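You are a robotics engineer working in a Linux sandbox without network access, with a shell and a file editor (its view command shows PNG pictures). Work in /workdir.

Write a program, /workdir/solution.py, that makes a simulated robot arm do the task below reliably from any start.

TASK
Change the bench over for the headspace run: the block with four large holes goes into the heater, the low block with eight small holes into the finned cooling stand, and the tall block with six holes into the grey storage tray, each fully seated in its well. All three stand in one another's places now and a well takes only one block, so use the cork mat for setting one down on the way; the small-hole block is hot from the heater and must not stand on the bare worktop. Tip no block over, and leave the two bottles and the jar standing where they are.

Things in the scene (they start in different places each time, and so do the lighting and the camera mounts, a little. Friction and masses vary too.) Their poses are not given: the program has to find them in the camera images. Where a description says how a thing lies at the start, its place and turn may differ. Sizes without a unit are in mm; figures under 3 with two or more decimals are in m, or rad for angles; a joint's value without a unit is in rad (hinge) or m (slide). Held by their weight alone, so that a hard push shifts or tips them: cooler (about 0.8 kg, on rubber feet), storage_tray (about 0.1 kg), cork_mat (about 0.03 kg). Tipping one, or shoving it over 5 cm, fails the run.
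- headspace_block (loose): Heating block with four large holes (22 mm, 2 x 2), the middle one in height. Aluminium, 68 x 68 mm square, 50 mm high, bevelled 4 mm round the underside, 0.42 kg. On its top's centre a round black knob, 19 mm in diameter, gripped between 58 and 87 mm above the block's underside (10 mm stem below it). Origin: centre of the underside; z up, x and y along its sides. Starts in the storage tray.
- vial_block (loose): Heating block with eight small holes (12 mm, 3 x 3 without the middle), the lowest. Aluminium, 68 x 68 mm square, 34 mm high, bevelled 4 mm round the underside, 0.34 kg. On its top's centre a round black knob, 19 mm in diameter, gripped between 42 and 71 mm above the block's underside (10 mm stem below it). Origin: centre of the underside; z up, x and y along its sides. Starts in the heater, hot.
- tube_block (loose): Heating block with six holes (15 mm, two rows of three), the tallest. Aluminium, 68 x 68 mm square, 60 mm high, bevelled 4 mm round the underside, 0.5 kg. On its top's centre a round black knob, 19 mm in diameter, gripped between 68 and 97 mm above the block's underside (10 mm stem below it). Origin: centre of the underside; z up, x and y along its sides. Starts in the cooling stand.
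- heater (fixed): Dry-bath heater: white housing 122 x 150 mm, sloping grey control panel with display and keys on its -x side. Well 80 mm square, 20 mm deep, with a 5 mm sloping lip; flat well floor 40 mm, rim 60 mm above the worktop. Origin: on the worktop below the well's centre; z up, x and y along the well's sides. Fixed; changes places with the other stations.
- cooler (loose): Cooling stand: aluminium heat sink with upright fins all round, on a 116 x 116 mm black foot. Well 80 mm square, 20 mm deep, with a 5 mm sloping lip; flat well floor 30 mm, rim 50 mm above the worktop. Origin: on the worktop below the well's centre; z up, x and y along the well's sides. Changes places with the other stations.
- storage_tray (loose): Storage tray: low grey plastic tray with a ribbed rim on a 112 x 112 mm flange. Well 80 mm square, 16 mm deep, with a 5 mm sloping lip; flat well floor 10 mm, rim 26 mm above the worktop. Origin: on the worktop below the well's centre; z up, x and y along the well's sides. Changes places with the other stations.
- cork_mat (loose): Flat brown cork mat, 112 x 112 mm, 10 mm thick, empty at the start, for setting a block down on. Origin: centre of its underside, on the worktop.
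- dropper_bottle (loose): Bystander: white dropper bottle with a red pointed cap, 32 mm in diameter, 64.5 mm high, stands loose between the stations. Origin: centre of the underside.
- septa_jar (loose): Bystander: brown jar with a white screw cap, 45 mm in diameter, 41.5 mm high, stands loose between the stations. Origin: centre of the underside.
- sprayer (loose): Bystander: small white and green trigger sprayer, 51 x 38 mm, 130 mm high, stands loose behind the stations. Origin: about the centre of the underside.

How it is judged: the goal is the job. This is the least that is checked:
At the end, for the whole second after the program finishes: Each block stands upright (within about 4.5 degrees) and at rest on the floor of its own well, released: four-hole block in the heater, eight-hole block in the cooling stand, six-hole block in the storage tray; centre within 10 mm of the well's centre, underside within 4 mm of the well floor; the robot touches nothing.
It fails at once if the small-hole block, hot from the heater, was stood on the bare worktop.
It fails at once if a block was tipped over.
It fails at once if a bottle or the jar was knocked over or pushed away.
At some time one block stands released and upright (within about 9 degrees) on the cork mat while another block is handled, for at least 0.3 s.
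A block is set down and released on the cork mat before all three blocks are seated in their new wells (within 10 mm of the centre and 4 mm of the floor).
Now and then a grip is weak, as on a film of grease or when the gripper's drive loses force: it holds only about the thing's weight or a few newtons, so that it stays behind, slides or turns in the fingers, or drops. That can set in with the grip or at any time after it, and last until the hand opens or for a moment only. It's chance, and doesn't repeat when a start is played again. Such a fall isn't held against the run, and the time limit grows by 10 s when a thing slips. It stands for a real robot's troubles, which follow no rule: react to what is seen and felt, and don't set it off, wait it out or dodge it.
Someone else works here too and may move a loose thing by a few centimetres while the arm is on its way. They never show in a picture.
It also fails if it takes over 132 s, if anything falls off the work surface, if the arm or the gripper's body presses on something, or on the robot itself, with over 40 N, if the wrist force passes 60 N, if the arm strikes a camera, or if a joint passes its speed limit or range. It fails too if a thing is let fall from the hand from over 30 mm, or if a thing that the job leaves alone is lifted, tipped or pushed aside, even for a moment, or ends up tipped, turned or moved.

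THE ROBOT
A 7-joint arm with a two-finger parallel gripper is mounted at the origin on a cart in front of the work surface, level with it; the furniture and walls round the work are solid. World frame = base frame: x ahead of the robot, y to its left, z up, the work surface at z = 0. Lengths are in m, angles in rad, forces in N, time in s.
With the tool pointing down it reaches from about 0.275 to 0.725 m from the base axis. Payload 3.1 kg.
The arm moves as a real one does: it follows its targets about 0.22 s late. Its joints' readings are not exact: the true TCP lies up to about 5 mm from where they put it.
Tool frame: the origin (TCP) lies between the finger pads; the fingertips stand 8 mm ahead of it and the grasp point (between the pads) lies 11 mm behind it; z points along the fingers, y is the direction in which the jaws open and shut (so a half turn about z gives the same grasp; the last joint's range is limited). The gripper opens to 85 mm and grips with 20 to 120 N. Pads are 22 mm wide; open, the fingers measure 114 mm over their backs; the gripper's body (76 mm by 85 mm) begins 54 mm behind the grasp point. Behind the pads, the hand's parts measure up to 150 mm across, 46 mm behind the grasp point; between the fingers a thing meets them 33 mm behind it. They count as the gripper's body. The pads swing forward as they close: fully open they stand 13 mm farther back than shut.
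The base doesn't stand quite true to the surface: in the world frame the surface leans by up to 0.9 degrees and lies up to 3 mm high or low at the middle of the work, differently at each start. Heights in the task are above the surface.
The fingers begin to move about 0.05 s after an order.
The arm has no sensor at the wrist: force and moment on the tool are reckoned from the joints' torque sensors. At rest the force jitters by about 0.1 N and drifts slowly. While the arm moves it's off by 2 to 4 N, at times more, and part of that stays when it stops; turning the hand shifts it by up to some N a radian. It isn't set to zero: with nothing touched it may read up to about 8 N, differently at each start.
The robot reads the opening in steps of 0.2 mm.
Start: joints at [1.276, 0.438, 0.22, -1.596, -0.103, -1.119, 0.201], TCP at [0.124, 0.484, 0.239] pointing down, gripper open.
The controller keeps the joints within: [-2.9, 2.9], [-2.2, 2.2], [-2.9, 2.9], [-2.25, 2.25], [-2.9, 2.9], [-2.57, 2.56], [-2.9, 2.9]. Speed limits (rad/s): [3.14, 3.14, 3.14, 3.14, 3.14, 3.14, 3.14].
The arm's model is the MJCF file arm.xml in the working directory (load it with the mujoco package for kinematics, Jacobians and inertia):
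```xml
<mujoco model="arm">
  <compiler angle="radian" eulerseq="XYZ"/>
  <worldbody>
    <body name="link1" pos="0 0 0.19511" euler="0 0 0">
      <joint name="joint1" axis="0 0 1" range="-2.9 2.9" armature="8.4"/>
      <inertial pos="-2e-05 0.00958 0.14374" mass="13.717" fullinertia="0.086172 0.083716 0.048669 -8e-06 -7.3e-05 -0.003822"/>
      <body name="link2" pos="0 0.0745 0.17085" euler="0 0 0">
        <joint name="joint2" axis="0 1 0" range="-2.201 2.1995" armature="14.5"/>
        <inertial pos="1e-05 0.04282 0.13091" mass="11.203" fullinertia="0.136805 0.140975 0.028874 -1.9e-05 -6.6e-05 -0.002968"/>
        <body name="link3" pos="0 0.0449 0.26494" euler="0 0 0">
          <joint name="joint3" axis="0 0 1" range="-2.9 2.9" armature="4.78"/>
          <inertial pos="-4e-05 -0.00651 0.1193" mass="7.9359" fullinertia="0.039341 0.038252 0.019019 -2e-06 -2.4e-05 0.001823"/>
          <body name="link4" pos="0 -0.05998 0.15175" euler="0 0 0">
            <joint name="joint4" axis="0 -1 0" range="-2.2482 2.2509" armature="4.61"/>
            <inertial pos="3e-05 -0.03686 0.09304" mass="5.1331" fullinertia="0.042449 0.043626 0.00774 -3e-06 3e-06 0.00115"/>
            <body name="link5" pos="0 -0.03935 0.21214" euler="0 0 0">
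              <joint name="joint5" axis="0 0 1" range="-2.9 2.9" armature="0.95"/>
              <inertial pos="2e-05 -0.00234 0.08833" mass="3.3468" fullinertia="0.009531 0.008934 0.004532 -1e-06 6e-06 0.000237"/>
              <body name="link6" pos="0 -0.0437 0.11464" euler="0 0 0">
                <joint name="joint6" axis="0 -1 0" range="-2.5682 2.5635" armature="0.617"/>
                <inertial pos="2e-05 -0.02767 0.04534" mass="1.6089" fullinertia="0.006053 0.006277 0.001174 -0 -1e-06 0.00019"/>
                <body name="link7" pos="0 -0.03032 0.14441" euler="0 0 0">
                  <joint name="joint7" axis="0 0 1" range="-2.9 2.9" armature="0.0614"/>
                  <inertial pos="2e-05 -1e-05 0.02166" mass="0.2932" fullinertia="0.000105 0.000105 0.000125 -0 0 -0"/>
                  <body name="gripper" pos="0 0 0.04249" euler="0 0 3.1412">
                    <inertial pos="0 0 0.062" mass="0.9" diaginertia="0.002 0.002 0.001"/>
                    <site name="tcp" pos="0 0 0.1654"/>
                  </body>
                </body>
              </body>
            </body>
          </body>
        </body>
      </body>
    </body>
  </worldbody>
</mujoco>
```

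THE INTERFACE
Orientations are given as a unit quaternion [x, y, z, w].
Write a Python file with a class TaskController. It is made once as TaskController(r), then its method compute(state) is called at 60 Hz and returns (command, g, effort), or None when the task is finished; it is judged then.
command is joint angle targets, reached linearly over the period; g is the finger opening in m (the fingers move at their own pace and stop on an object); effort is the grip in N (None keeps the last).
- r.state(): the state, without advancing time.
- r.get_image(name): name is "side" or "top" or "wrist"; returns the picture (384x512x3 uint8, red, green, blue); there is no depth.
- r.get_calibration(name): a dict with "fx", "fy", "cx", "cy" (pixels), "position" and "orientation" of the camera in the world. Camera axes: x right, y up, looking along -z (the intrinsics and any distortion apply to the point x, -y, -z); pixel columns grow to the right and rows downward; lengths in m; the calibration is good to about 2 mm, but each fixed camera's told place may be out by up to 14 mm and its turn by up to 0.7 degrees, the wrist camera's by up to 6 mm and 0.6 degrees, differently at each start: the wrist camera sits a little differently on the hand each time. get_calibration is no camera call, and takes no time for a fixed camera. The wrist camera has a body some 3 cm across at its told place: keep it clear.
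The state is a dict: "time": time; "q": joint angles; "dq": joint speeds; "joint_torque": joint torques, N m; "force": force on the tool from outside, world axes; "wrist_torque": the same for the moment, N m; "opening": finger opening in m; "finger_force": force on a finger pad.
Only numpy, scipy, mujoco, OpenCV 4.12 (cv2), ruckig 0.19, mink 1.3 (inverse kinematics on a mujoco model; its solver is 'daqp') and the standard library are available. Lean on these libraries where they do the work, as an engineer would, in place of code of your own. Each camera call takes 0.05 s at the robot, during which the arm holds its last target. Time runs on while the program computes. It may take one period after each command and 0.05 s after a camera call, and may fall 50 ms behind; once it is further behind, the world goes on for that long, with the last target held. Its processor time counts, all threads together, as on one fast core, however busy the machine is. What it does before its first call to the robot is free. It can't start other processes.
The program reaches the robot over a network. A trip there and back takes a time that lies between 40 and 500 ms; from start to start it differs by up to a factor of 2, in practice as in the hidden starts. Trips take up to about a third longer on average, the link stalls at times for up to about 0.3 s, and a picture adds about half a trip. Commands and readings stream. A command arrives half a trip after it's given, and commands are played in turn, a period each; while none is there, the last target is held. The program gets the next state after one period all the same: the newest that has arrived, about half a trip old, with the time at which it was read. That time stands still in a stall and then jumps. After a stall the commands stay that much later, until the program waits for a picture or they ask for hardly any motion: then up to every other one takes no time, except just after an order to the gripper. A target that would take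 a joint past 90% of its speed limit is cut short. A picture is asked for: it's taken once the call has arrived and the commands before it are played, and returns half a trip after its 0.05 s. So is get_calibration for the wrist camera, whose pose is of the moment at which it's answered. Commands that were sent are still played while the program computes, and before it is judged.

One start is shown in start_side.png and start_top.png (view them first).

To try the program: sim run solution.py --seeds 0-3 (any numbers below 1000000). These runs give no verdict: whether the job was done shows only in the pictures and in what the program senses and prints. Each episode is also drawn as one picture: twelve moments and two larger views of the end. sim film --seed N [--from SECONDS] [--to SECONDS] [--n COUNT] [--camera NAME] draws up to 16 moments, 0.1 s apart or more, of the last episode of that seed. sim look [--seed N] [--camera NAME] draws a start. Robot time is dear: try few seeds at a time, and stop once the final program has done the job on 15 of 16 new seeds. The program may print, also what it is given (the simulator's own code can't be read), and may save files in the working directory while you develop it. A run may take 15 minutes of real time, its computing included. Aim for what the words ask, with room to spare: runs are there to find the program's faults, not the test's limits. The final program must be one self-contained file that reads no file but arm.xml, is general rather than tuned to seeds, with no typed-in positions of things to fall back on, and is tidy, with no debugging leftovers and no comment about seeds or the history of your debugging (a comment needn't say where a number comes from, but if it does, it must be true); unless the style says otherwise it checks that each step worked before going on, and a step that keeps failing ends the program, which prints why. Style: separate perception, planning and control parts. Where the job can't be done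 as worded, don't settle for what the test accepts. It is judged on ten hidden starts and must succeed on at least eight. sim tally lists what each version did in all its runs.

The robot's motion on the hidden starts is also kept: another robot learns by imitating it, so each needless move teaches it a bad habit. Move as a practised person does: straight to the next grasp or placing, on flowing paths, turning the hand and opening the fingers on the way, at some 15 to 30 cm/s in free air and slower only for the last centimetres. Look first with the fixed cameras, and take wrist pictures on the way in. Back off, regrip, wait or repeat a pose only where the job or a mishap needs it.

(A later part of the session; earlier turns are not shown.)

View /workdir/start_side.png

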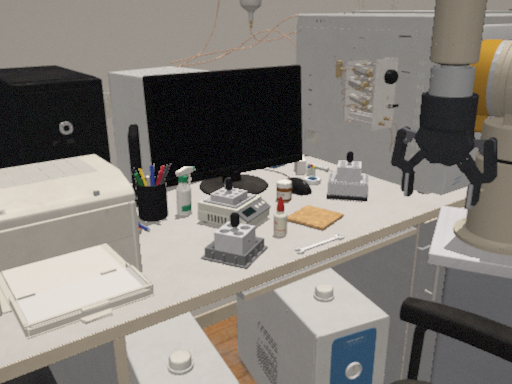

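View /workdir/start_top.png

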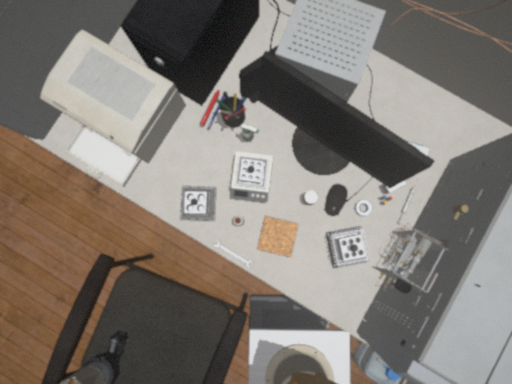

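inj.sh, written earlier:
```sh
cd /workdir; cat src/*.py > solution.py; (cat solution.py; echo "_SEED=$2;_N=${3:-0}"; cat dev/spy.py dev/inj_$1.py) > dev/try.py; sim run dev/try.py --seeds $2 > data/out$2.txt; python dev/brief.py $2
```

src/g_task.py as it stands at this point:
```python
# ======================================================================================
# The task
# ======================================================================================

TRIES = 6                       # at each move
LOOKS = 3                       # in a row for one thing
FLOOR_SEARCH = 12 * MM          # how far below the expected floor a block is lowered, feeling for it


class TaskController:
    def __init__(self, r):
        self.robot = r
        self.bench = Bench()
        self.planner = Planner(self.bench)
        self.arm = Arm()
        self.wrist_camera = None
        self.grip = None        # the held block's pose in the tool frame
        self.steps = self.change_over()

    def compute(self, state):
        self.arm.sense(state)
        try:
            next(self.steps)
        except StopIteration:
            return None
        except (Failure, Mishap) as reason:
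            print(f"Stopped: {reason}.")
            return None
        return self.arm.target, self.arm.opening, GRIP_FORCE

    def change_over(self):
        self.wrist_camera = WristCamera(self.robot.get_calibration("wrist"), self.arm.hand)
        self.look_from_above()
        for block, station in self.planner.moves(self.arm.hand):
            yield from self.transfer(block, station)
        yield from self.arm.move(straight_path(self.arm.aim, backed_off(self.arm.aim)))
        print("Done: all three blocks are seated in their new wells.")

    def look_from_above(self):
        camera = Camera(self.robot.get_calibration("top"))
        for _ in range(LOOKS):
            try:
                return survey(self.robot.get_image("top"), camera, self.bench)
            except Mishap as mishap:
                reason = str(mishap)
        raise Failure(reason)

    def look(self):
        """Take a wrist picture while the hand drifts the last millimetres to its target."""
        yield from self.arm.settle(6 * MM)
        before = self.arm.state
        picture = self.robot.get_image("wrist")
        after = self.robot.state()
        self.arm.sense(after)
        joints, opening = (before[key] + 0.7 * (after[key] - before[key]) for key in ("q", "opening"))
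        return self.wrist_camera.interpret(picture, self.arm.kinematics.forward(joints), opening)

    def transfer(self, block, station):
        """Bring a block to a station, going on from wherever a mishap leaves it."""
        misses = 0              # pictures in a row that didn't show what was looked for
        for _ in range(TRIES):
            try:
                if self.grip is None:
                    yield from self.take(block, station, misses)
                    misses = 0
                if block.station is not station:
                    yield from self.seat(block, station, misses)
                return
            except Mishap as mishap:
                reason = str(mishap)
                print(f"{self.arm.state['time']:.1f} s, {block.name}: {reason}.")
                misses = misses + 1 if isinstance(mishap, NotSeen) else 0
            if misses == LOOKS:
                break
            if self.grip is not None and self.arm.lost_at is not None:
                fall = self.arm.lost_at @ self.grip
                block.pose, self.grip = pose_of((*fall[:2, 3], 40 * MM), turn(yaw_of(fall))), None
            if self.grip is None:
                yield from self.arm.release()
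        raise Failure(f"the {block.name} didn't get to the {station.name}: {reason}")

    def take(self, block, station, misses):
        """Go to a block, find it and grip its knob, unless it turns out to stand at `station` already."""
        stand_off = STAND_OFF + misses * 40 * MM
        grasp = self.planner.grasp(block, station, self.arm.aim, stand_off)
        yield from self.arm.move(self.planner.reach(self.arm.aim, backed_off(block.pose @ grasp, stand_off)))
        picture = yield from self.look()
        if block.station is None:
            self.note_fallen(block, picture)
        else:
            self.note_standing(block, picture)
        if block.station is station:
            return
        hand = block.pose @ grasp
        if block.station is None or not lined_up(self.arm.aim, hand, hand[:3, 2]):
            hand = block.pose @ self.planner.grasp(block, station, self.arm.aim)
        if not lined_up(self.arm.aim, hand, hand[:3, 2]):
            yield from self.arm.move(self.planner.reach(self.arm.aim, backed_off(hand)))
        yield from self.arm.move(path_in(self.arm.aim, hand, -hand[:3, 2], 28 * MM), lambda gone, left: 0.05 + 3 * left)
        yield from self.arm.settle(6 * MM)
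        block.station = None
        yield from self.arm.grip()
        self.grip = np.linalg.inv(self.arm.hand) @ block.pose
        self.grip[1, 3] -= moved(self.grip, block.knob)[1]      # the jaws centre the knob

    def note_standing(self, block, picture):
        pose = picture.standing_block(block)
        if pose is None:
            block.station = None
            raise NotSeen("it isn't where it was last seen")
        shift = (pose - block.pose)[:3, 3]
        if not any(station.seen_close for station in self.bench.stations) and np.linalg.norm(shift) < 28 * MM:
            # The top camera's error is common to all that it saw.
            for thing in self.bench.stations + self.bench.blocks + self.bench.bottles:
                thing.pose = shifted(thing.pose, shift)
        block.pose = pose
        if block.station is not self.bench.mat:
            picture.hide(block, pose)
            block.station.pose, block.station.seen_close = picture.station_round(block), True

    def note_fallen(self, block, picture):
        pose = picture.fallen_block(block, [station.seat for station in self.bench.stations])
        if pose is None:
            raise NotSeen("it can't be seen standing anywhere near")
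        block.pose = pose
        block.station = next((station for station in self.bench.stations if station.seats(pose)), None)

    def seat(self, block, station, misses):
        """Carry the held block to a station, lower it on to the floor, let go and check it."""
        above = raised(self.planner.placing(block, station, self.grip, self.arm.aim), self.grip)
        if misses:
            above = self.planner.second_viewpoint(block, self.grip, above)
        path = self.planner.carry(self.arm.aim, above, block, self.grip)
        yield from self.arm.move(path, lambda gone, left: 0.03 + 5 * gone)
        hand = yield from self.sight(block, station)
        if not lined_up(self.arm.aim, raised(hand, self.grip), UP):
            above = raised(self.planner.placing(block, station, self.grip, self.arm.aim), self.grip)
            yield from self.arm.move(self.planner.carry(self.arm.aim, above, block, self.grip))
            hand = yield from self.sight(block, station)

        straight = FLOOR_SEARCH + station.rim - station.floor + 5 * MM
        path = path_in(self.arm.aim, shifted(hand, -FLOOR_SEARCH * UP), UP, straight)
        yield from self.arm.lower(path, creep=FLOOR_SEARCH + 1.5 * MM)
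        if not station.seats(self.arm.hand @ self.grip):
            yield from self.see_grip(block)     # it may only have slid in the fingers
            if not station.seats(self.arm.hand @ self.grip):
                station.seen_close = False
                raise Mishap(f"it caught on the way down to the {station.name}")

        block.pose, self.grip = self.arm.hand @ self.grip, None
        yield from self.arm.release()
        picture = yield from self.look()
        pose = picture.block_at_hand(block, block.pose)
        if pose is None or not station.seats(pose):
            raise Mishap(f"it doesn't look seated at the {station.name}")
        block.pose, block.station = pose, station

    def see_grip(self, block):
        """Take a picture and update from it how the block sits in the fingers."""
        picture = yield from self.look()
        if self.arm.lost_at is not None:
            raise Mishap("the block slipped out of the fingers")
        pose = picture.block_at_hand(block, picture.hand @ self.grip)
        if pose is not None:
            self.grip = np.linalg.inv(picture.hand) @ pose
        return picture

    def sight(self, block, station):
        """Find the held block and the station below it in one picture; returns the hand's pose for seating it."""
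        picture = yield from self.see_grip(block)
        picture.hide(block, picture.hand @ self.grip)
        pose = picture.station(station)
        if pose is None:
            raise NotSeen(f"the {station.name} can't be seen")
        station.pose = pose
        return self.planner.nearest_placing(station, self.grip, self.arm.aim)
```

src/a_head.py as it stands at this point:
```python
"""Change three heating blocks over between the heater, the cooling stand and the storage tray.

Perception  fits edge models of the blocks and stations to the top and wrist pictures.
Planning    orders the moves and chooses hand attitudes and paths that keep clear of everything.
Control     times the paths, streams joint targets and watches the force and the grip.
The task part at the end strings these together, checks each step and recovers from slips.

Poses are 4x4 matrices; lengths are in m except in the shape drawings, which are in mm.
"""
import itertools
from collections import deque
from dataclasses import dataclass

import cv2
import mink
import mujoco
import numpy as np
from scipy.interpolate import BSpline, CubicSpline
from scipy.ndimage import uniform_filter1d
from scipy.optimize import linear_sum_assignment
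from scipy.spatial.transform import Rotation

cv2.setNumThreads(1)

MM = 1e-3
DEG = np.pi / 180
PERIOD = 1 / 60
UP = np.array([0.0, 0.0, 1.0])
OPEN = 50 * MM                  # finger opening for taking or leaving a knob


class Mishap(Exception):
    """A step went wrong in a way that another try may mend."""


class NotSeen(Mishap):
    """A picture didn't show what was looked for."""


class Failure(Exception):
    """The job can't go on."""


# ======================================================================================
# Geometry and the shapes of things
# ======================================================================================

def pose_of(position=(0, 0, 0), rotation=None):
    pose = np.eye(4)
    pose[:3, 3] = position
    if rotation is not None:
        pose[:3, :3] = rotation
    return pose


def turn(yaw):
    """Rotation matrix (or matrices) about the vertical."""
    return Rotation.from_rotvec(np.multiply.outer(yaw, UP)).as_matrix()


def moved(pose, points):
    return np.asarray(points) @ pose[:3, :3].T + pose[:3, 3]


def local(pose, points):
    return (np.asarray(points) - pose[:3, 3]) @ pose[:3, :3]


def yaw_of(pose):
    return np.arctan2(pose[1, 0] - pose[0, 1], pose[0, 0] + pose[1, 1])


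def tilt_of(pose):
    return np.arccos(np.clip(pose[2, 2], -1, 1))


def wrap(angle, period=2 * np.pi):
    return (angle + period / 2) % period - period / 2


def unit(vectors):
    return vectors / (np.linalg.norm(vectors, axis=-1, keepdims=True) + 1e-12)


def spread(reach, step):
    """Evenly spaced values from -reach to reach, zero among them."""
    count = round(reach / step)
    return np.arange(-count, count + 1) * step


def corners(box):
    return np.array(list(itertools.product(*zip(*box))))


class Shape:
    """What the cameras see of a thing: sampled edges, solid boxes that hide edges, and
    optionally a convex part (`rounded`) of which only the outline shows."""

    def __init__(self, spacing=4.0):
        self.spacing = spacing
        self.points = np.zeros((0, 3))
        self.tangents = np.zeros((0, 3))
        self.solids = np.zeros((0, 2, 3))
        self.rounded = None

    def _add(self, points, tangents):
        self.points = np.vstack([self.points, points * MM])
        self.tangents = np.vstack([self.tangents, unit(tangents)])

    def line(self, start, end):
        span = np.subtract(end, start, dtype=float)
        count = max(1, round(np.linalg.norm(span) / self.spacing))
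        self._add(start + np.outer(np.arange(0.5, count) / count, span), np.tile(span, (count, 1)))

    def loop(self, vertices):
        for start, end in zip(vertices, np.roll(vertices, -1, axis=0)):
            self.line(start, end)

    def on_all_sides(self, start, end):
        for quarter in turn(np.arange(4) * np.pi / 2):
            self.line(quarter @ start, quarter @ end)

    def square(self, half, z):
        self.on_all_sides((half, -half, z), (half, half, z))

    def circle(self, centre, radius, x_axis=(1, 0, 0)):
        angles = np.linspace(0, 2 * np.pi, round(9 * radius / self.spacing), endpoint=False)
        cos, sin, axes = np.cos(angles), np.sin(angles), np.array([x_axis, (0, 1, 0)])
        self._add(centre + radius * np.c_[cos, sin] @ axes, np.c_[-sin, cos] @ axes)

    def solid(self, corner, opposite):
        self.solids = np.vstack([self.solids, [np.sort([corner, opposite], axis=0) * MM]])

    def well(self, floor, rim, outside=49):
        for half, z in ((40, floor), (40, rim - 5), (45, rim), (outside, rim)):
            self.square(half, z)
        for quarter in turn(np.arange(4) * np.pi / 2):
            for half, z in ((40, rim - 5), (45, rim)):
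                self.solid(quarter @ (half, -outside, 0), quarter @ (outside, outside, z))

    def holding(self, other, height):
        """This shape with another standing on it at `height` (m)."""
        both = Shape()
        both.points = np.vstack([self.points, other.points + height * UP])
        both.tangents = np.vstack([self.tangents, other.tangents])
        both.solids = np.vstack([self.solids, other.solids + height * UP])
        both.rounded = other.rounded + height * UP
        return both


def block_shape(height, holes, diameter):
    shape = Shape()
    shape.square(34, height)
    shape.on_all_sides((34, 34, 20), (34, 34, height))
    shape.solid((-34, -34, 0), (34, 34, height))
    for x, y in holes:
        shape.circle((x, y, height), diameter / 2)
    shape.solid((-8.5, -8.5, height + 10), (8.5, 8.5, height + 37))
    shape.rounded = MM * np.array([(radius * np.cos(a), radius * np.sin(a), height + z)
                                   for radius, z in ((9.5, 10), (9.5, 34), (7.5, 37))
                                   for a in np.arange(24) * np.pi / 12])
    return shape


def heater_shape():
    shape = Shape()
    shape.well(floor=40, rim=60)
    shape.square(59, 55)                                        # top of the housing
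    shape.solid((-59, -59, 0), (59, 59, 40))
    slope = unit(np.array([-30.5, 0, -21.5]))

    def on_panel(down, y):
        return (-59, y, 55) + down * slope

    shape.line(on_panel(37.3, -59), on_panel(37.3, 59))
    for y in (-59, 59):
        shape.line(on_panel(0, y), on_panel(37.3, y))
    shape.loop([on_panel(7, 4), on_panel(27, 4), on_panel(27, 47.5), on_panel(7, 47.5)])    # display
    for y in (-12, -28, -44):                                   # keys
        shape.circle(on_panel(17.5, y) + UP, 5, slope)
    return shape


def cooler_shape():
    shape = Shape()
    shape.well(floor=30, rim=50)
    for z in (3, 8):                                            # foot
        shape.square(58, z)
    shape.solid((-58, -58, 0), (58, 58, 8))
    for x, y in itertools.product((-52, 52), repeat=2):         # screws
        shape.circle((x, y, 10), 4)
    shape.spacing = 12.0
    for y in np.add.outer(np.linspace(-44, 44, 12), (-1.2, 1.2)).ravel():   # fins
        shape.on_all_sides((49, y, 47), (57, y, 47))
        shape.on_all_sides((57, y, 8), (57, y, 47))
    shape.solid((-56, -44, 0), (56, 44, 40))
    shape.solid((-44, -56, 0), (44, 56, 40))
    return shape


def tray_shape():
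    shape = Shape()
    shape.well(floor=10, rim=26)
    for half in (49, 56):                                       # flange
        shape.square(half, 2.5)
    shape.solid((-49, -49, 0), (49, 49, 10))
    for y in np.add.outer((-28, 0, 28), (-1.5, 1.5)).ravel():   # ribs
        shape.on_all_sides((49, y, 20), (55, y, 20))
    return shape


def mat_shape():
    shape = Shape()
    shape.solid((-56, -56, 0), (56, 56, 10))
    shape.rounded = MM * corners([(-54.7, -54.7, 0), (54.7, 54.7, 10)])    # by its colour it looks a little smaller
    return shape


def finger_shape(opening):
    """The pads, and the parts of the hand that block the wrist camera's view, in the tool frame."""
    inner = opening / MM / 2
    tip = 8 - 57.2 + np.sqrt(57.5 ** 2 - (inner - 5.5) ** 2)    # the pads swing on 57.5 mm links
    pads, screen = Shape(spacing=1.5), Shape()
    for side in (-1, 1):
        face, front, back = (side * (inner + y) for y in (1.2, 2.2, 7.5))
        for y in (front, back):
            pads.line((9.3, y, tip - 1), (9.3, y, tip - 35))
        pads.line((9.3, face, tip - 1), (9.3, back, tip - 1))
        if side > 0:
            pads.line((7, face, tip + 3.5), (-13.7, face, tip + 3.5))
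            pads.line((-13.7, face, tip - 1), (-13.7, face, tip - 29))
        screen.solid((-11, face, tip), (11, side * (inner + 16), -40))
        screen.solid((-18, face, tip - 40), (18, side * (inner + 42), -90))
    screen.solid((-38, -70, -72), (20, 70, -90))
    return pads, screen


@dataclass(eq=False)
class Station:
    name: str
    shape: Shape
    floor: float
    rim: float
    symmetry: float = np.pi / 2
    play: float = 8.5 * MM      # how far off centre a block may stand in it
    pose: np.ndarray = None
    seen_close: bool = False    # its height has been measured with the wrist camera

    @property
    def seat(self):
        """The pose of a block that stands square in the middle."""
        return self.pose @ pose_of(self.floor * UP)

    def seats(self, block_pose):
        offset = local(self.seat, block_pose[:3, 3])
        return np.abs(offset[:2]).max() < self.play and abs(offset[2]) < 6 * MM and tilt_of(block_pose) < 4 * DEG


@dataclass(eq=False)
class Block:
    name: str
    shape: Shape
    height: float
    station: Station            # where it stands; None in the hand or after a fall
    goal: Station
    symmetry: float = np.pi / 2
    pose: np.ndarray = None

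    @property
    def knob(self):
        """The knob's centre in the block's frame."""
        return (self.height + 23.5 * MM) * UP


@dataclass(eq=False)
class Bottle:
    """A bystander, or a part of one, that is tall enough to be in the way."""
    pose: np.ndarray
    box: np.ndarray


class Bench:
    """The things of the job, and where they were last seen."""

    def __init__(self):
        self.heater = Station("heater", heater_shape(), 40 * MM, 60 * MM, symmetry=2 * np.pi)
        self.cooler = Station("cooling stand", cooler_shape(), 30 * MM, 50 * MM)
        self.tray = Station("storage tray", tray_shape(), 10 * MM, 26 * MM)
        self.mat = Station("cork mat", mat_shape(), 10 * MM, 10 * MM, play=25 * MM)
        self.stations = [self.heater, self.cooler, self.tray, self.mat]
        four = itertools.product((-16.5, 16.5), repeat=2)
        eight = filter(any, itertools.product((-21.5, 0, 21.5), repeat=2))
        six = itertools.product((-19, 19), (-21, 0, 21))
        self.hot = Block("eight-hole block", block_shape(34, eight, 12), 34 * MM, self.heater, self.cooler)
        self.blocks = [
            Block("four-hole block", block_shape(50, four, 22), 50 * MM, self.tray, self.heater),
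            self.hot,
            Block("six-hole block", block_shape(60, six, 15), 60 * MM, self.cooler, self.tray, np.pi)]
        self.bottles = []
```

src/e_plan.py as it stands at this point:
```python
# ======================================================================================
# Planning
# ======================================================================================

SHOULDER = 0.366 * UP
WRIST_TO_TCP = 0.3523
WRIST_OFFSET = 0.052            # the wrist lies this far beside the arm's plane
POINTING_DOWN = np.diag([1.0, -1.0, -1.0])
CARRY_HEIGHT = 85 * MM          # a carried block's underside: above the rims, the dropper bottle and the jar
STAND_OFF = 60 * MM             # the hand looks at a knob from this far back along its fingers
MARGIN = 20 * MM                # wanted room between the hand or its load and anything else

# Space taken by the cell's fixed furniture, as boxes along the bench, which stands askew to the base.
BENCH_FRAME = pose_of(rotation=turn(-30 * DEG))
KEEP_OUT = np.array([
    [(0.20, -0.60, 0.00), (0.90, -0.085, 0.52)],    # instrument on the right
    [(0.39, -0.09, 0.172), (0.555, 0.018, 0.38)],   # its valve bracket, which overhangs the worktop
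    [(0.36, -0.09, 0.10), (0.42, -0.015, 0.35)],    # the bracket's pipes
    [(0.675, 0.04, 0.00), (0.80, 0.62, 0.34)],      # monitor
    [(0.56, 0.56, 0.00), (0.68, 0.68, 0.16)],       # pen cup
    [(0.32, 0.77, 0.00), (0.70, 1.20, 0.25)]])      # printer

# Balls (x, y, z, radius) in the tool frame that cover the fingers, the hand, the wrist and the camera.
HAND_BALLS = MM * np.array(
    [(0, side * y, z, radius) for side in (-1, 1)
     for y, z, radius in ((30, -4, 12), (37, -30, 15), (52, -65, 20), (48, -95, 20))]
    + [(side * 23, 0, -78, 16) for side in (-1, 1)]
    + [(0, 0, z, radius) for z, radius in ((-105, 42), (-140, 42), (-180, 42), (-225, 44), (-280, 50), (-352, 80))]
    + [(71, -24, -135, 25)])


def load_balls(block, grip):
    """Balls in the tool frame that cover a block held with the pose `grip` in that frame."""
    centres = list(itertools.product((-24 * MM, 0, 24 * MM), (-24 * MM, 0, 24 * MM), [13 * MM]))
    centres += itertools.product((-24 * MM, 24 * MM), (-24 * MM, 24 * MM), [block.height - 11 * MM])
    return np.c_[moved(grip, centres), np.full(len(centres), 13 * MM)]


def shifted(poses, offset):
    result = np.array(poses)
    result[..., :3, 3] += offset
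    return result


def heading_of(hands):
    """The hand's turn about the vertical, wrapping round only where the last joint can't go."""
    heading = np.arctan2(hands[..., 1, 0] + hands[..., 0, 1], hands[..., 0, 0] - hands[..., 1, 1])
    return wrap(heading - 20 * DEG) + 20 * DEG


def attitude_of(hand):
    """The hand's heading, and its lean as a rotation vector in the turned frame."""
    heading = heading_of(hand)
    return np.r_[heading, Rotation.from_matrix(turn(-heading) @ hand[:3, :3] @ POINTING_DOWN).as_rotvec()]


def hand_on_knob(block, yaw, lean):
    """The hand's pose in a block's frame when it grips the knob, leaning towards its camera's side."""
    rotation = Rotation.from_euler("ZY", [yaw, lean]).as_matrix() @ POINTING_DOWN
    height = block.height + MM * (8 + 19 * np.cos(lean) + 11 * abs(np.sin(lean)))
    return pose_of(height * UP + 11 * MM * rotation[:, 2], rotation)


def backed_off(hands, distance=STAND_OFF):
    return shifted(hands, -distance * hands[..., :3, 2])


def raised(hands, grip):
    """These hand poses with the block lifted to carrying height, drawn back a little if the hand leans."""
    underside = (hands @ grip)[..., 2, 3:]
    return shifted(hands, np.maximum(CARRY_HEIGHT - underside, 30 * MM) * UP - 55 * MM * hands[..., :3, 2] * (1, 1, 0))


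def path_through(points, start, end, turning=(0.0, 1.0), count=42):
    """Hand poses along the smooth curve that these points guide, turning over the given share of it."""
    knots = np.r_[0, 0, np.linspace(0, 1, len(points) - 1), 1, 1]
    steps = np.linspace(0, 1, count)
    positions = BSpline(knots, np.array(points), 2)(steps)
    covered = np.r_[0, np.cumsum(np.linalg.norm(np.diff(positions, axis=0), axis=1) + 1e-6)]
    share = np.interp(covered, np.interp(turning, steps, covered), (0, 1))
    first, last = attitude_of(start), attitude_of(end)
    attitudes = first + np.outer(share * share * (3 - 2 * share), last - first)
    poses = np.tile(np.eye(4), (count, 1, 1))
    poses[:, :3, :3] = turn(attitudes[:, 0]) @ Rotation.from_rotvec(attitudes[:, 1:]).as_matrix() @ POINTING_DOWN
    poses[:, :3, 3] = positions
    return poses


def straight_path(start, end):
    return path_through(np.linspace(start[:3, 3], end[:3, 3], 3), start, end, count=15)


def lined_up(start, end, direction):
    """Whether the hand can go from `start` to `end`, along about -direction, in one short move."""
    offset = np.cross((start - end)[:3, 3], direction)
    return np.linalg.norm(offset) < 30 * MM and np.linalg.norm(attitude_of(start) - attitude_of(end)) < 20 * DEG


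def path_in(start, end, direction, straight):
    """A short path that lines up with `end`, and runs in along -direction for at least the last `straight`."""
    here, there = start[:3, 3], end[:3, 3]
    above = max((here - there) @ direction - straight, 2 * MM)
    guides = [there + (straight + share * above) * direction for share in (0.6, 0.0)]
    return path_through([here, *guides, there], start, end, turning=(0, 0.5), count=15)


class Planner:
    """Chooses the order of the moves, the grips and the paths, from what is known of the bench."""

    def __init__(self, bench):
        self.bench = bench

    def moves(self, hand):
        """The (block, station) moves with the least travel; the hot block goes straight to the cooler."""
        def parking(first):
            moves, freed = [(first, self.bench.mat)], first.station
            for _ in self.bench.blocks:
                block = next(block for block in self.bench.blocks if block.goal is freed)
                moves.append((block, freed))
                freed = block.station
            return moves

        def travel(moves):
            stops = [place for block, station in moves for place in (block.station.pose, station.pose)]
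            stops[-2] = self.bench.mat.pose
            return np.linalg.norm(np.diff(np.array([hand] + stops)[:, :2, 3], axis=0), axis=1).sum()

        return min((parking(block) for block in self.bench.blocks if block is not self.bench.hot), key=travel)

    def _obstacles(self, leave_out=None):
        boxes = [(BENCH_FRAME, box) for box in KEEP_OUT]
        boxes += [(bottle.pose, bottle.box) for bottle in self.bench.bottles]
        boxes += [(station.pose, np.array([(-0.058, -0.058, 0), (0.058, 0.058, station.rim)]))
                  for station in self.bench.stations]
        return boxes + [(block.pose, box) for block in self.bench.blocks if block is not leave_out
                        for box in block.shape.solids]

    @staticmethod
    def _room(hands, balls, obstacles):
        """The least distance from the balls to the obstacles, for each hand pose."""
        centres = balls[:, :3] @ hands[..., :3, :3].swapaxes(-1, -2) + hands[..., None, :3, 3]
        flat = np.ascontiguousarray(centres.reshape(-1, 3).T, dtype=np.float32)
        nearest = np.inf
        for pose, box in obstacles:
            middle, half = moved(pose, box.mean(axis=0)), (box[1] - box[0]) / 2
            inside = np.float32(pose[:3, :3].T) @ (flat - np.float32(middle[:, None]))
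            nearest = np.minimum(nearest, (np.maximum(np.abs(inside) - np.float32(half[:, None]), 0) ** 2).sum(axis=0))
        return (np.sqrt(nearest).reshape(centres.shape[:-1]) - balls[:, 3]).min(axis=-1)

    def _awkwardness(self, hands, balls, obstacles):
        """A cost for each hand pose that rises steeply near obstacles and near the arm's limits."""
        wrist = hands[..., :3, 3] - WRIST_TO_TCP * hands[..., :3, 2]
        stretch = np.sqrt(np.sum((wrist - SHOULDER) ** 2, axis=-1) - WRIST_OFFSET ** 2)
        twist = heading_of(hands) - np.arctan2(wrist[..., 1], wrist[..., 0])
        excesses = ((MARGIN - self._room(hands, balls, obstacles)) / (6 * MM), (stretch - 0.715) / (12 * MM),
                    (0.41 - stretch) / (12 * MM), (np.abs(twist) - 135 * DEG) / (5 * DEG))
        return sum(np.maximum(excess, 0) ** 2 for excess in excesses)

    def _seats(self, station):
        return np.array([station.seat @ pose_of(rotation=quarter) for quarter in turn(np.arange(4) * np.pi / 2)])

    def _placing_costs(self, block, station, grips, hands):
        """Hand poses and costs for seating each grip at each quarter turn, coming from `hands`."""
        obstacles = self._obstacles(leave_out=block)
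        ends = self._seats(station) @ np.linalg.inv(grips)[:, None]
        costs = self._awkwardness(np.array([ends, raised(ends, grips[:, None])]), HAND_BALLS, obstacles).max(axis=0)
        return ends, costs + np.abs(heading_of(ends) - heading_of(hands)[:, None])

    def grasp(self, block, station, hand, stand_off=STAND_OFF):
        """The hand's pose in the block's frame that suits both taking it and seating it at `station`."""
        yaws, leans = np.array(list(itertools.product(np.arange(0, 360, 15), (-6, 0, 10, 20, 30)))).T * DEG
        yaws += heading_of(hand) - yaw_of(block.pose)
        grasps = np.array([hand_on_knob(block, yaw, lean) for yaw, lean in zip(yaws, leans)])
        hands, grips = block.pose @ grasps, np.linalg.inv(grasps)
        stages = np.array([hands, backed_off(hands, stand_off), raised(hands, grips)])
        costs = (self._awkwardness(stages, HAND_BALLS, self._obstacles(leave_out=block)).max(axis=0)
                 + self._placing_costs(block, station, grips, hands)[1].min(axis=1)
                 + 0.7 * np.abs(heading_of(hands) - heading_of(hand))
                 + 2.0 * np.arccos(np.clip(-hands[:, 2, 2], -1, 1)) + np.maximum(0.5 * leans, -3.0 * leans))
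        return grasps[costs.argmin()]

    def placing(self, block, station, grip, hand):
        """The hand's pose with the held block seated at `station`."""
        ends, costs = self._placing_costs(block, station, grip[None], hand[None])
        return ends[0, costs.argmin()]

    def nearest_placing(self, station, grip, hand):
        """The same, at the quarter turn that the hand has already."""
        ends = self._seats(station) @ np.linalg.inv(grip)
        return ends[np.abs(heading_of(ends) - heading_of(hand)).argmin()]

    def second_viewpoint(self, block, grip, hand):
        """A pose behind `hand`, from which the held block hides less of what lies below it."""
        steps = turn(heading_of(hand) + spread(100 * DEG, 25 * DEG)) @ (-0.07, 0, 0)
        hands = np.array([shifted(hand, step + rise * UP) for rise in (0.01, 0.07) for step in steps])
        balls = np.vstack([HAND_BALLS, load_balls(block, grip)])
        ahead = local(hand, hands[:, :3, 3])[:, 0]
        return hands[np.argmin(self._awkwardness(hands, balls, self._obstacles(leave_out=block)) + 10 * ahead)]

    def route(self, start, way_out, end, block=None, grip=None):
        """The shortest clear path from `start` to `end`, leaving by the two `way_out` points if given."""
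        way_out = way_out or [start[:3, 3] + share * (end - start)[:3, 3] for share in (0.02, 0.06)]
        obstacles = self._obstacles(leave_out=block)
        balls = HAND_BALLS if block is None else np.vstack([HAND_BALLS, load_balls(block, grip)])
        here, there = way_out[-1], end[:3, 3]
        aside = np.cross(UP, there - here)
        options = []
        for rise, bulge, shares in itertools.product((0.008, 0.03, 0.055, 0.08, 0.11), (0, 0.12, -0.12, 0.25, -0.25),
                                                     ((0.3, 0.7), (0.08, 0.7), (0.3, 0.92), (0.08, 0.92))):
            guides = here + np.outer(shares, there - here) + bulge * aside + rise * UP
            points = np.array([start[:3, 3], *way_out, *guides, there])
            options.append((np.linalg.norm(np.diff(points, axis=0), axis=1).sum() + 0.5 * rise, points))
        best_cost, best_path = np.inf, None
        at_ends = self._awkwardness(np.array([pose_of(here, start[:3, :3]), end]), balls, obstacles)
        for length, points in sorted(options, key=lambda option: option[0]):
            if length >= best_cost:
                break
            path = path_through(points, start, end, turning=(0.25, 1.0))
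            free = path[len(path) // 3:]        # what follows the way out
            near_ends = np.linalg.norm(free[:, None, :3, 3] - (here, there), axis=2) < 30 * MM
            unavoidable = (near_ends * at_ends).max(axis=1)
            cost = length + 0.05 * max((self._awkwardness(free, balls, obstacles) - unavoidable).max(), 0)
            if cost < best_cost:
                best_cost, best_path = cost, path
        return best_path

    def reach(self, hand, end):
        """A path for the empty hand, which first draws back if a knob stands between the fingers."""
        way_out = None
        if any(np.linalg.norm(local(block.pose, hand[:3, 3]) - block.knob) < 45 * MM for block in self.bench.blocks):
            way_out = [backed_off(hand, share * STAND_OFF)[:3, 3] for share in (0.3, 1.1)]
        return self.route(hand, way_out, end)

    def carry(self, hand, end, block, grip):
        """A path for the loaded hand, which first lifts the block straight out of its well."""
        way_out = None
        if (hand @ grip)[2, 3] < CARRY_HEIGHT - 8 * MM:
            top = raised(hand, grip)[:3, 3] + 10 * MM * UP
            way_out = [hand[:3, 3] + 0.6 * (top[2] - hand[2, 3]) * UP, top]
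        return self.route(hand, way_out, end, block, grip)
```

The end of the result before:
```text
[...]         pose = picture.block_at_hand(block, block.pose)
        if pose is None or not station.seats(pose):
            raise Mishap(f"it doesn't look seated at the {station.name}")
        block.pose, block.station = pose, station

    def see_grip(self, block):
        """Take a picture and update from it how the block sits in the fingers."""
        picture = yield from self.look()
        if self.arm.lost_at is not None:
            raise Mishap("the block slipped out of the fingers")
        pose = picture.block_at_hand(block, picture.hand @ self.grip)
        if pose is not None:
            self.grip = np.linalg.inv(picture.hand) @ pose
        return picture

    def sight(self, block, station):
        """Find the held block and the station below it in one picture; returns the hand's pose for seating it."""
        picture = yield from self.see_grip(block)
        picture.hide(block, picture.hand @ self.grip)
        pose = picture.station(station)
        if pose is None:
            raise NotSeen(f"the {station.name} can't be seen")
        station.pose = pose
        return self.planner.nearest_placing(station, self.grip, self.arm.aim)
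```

```bash
cd /workdir; python - <<'E'
exec(open('dev/ed.py').read())
ed('g_task.py','''                fall = self.arm.lost_at @ self.grip
                block.pose, self.grip = pose_of((*fall[:2, 3], 40 * MM), turn(yaw_of(fall))), None
''','''                block.pose, self.grip = self.bench.landing(self.arm.lost_at @ self.grip), None
''')
ed('a_head.py','''        self.bottles = []
''','''        self.bottles = []

    def landing(self, pose):
        """A first guess at where a block lost at this pose has come down."""
        below = [station.floor for station in self.stations if np.linalg.norm((station.pose - pose)[:2, 3]) < 30 * MM]
        return pose_of((*pose[:2, 3], max(below, default=40 * MM)), turn(yaw_of(pose)))
''')
ed('e_plan.py','''        way_out = None
        if any(np.linalg.norm(local(block.pose, hand[:3, 3]) - block.knob) < 45 * MM for block in self.bench.blocks):
            way_out = [backed_off(hand, share * STAND_OFF)[:3, 3] for share in (0.3, 1.1)]
''','''        way_out = None
        gap = min(np.linalg.norm(local(block.pose, hand[:3, 3]) - block.knob) for block in self.bench.blocks)
        if gap < 45 * MM:
            way_out = [backed_off(hand, share * (75 * MM - gap))[:3, 3] for share in (0.3, 1.0)]
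''')
E
bash dev/inj.sh drop 1 66; bash dev/inj.sh drop 14 80
```

```text
seed 1: ran (12.19 s, 1.55 s of it while the program computed)
  peaks : {'wrist_N': 6.17, 'joint_speed': 0.37}
  printed:
    6.5 s, four-hole block: the block slipped out of the fingers.
    6.8 route att [67.7  0. ] zmax 170 room 34
       mount [-1.5 -3.5 -0.1] 0.74
    8.0 fallen_block four-hole block -> None dNone s0.21/0.25 n31
    8.0 s, four-hole block: it can't be seen standing anywhere near.
    8.0 route att [67.7  0. ] zmax 206 room 38
       mount [-1.5 -3.5 -0.4] 0.73
    9.3 fallen_block four-hole block -> None dNone s0.19/0.22 n31
    9.3 s, four-hole block: it can't be seen standing anywhere near.
    9.3 route att [67.7  0. ] zmax 246 room 77
    10.5 fallen_block four-hole block -> None dNone s0.10/0.20 n31
    10.5 s, four-hole block: it can't be seen standing anywhere near.
    Stopped: the four-hole block didn't get to the cork mat: it can't be seen standing anywhere near.
seed 1 drawn, picture: /workdir/pics/film_49_1.png
1 run
    dz [] room 34 sup 0.56
seed 14: ran (11.65 s, 1.48 s of it while the program computed)
  peaks : {'wrist_N': 6.68, 'joint_speed': 0.22}
  printed:
    6.3 s, four-hole block: the block slipped out of the fingers.
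    6.6 route att [77.  0.] zmax 168 room 29
       mount [-2.   2.2  0. ] 0.74
    7.5 fallen_block four-hole block -> None dNone s0.11/0.29 n35
    7.5 s, four-hole block: it can't be seen standing anywhere near.
    7.5 route att [77.  0.] zmax 206 room 39
       mount [-2.   2.2  0.2] 0.68
    8.8 fallen_block four-hole block -> None dNone s0.11/0.27 n35
    8.8 s, four-hole block: it can't be seen standing anywhere near.
    8.8 route att [77.  0.] zmax 246 room 77
    10.0 fallen_block four-hole block -> None dNone s0.17/0.30 n35
    10.0 s, four-hole block: it can't be seen standing anywhere near.
    Stopped: the four-hole block didn't get to the cork mat: it can't be seen standing anywhere near.
seed 14 drawn, picture: /workdir/pics/film_50_14.png
1 run
    dz [] room 29 sup 0.53
```

```bash
cd /workdir; cp data/run1.pkl data/drop1.pkl; cp data/run14.pkl data/drop14.pkl; python - <<'E'
exec(open('dev/v.py').read())
sheet([c['im'][...,::-1] for s in (1,14,7) for c in [c for c in pickle.load(open(f'data/drop{s}.pkl','rb'))['calls'] if c['n']=='fallen_block'][:3]],3)
E
sim film --seed 1 --from 5.8 --to 6.9 --n 12 --camera side
```

View /workdir/pics/a.png

```text
picture: /workdir/pics/part_0_1.png
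```

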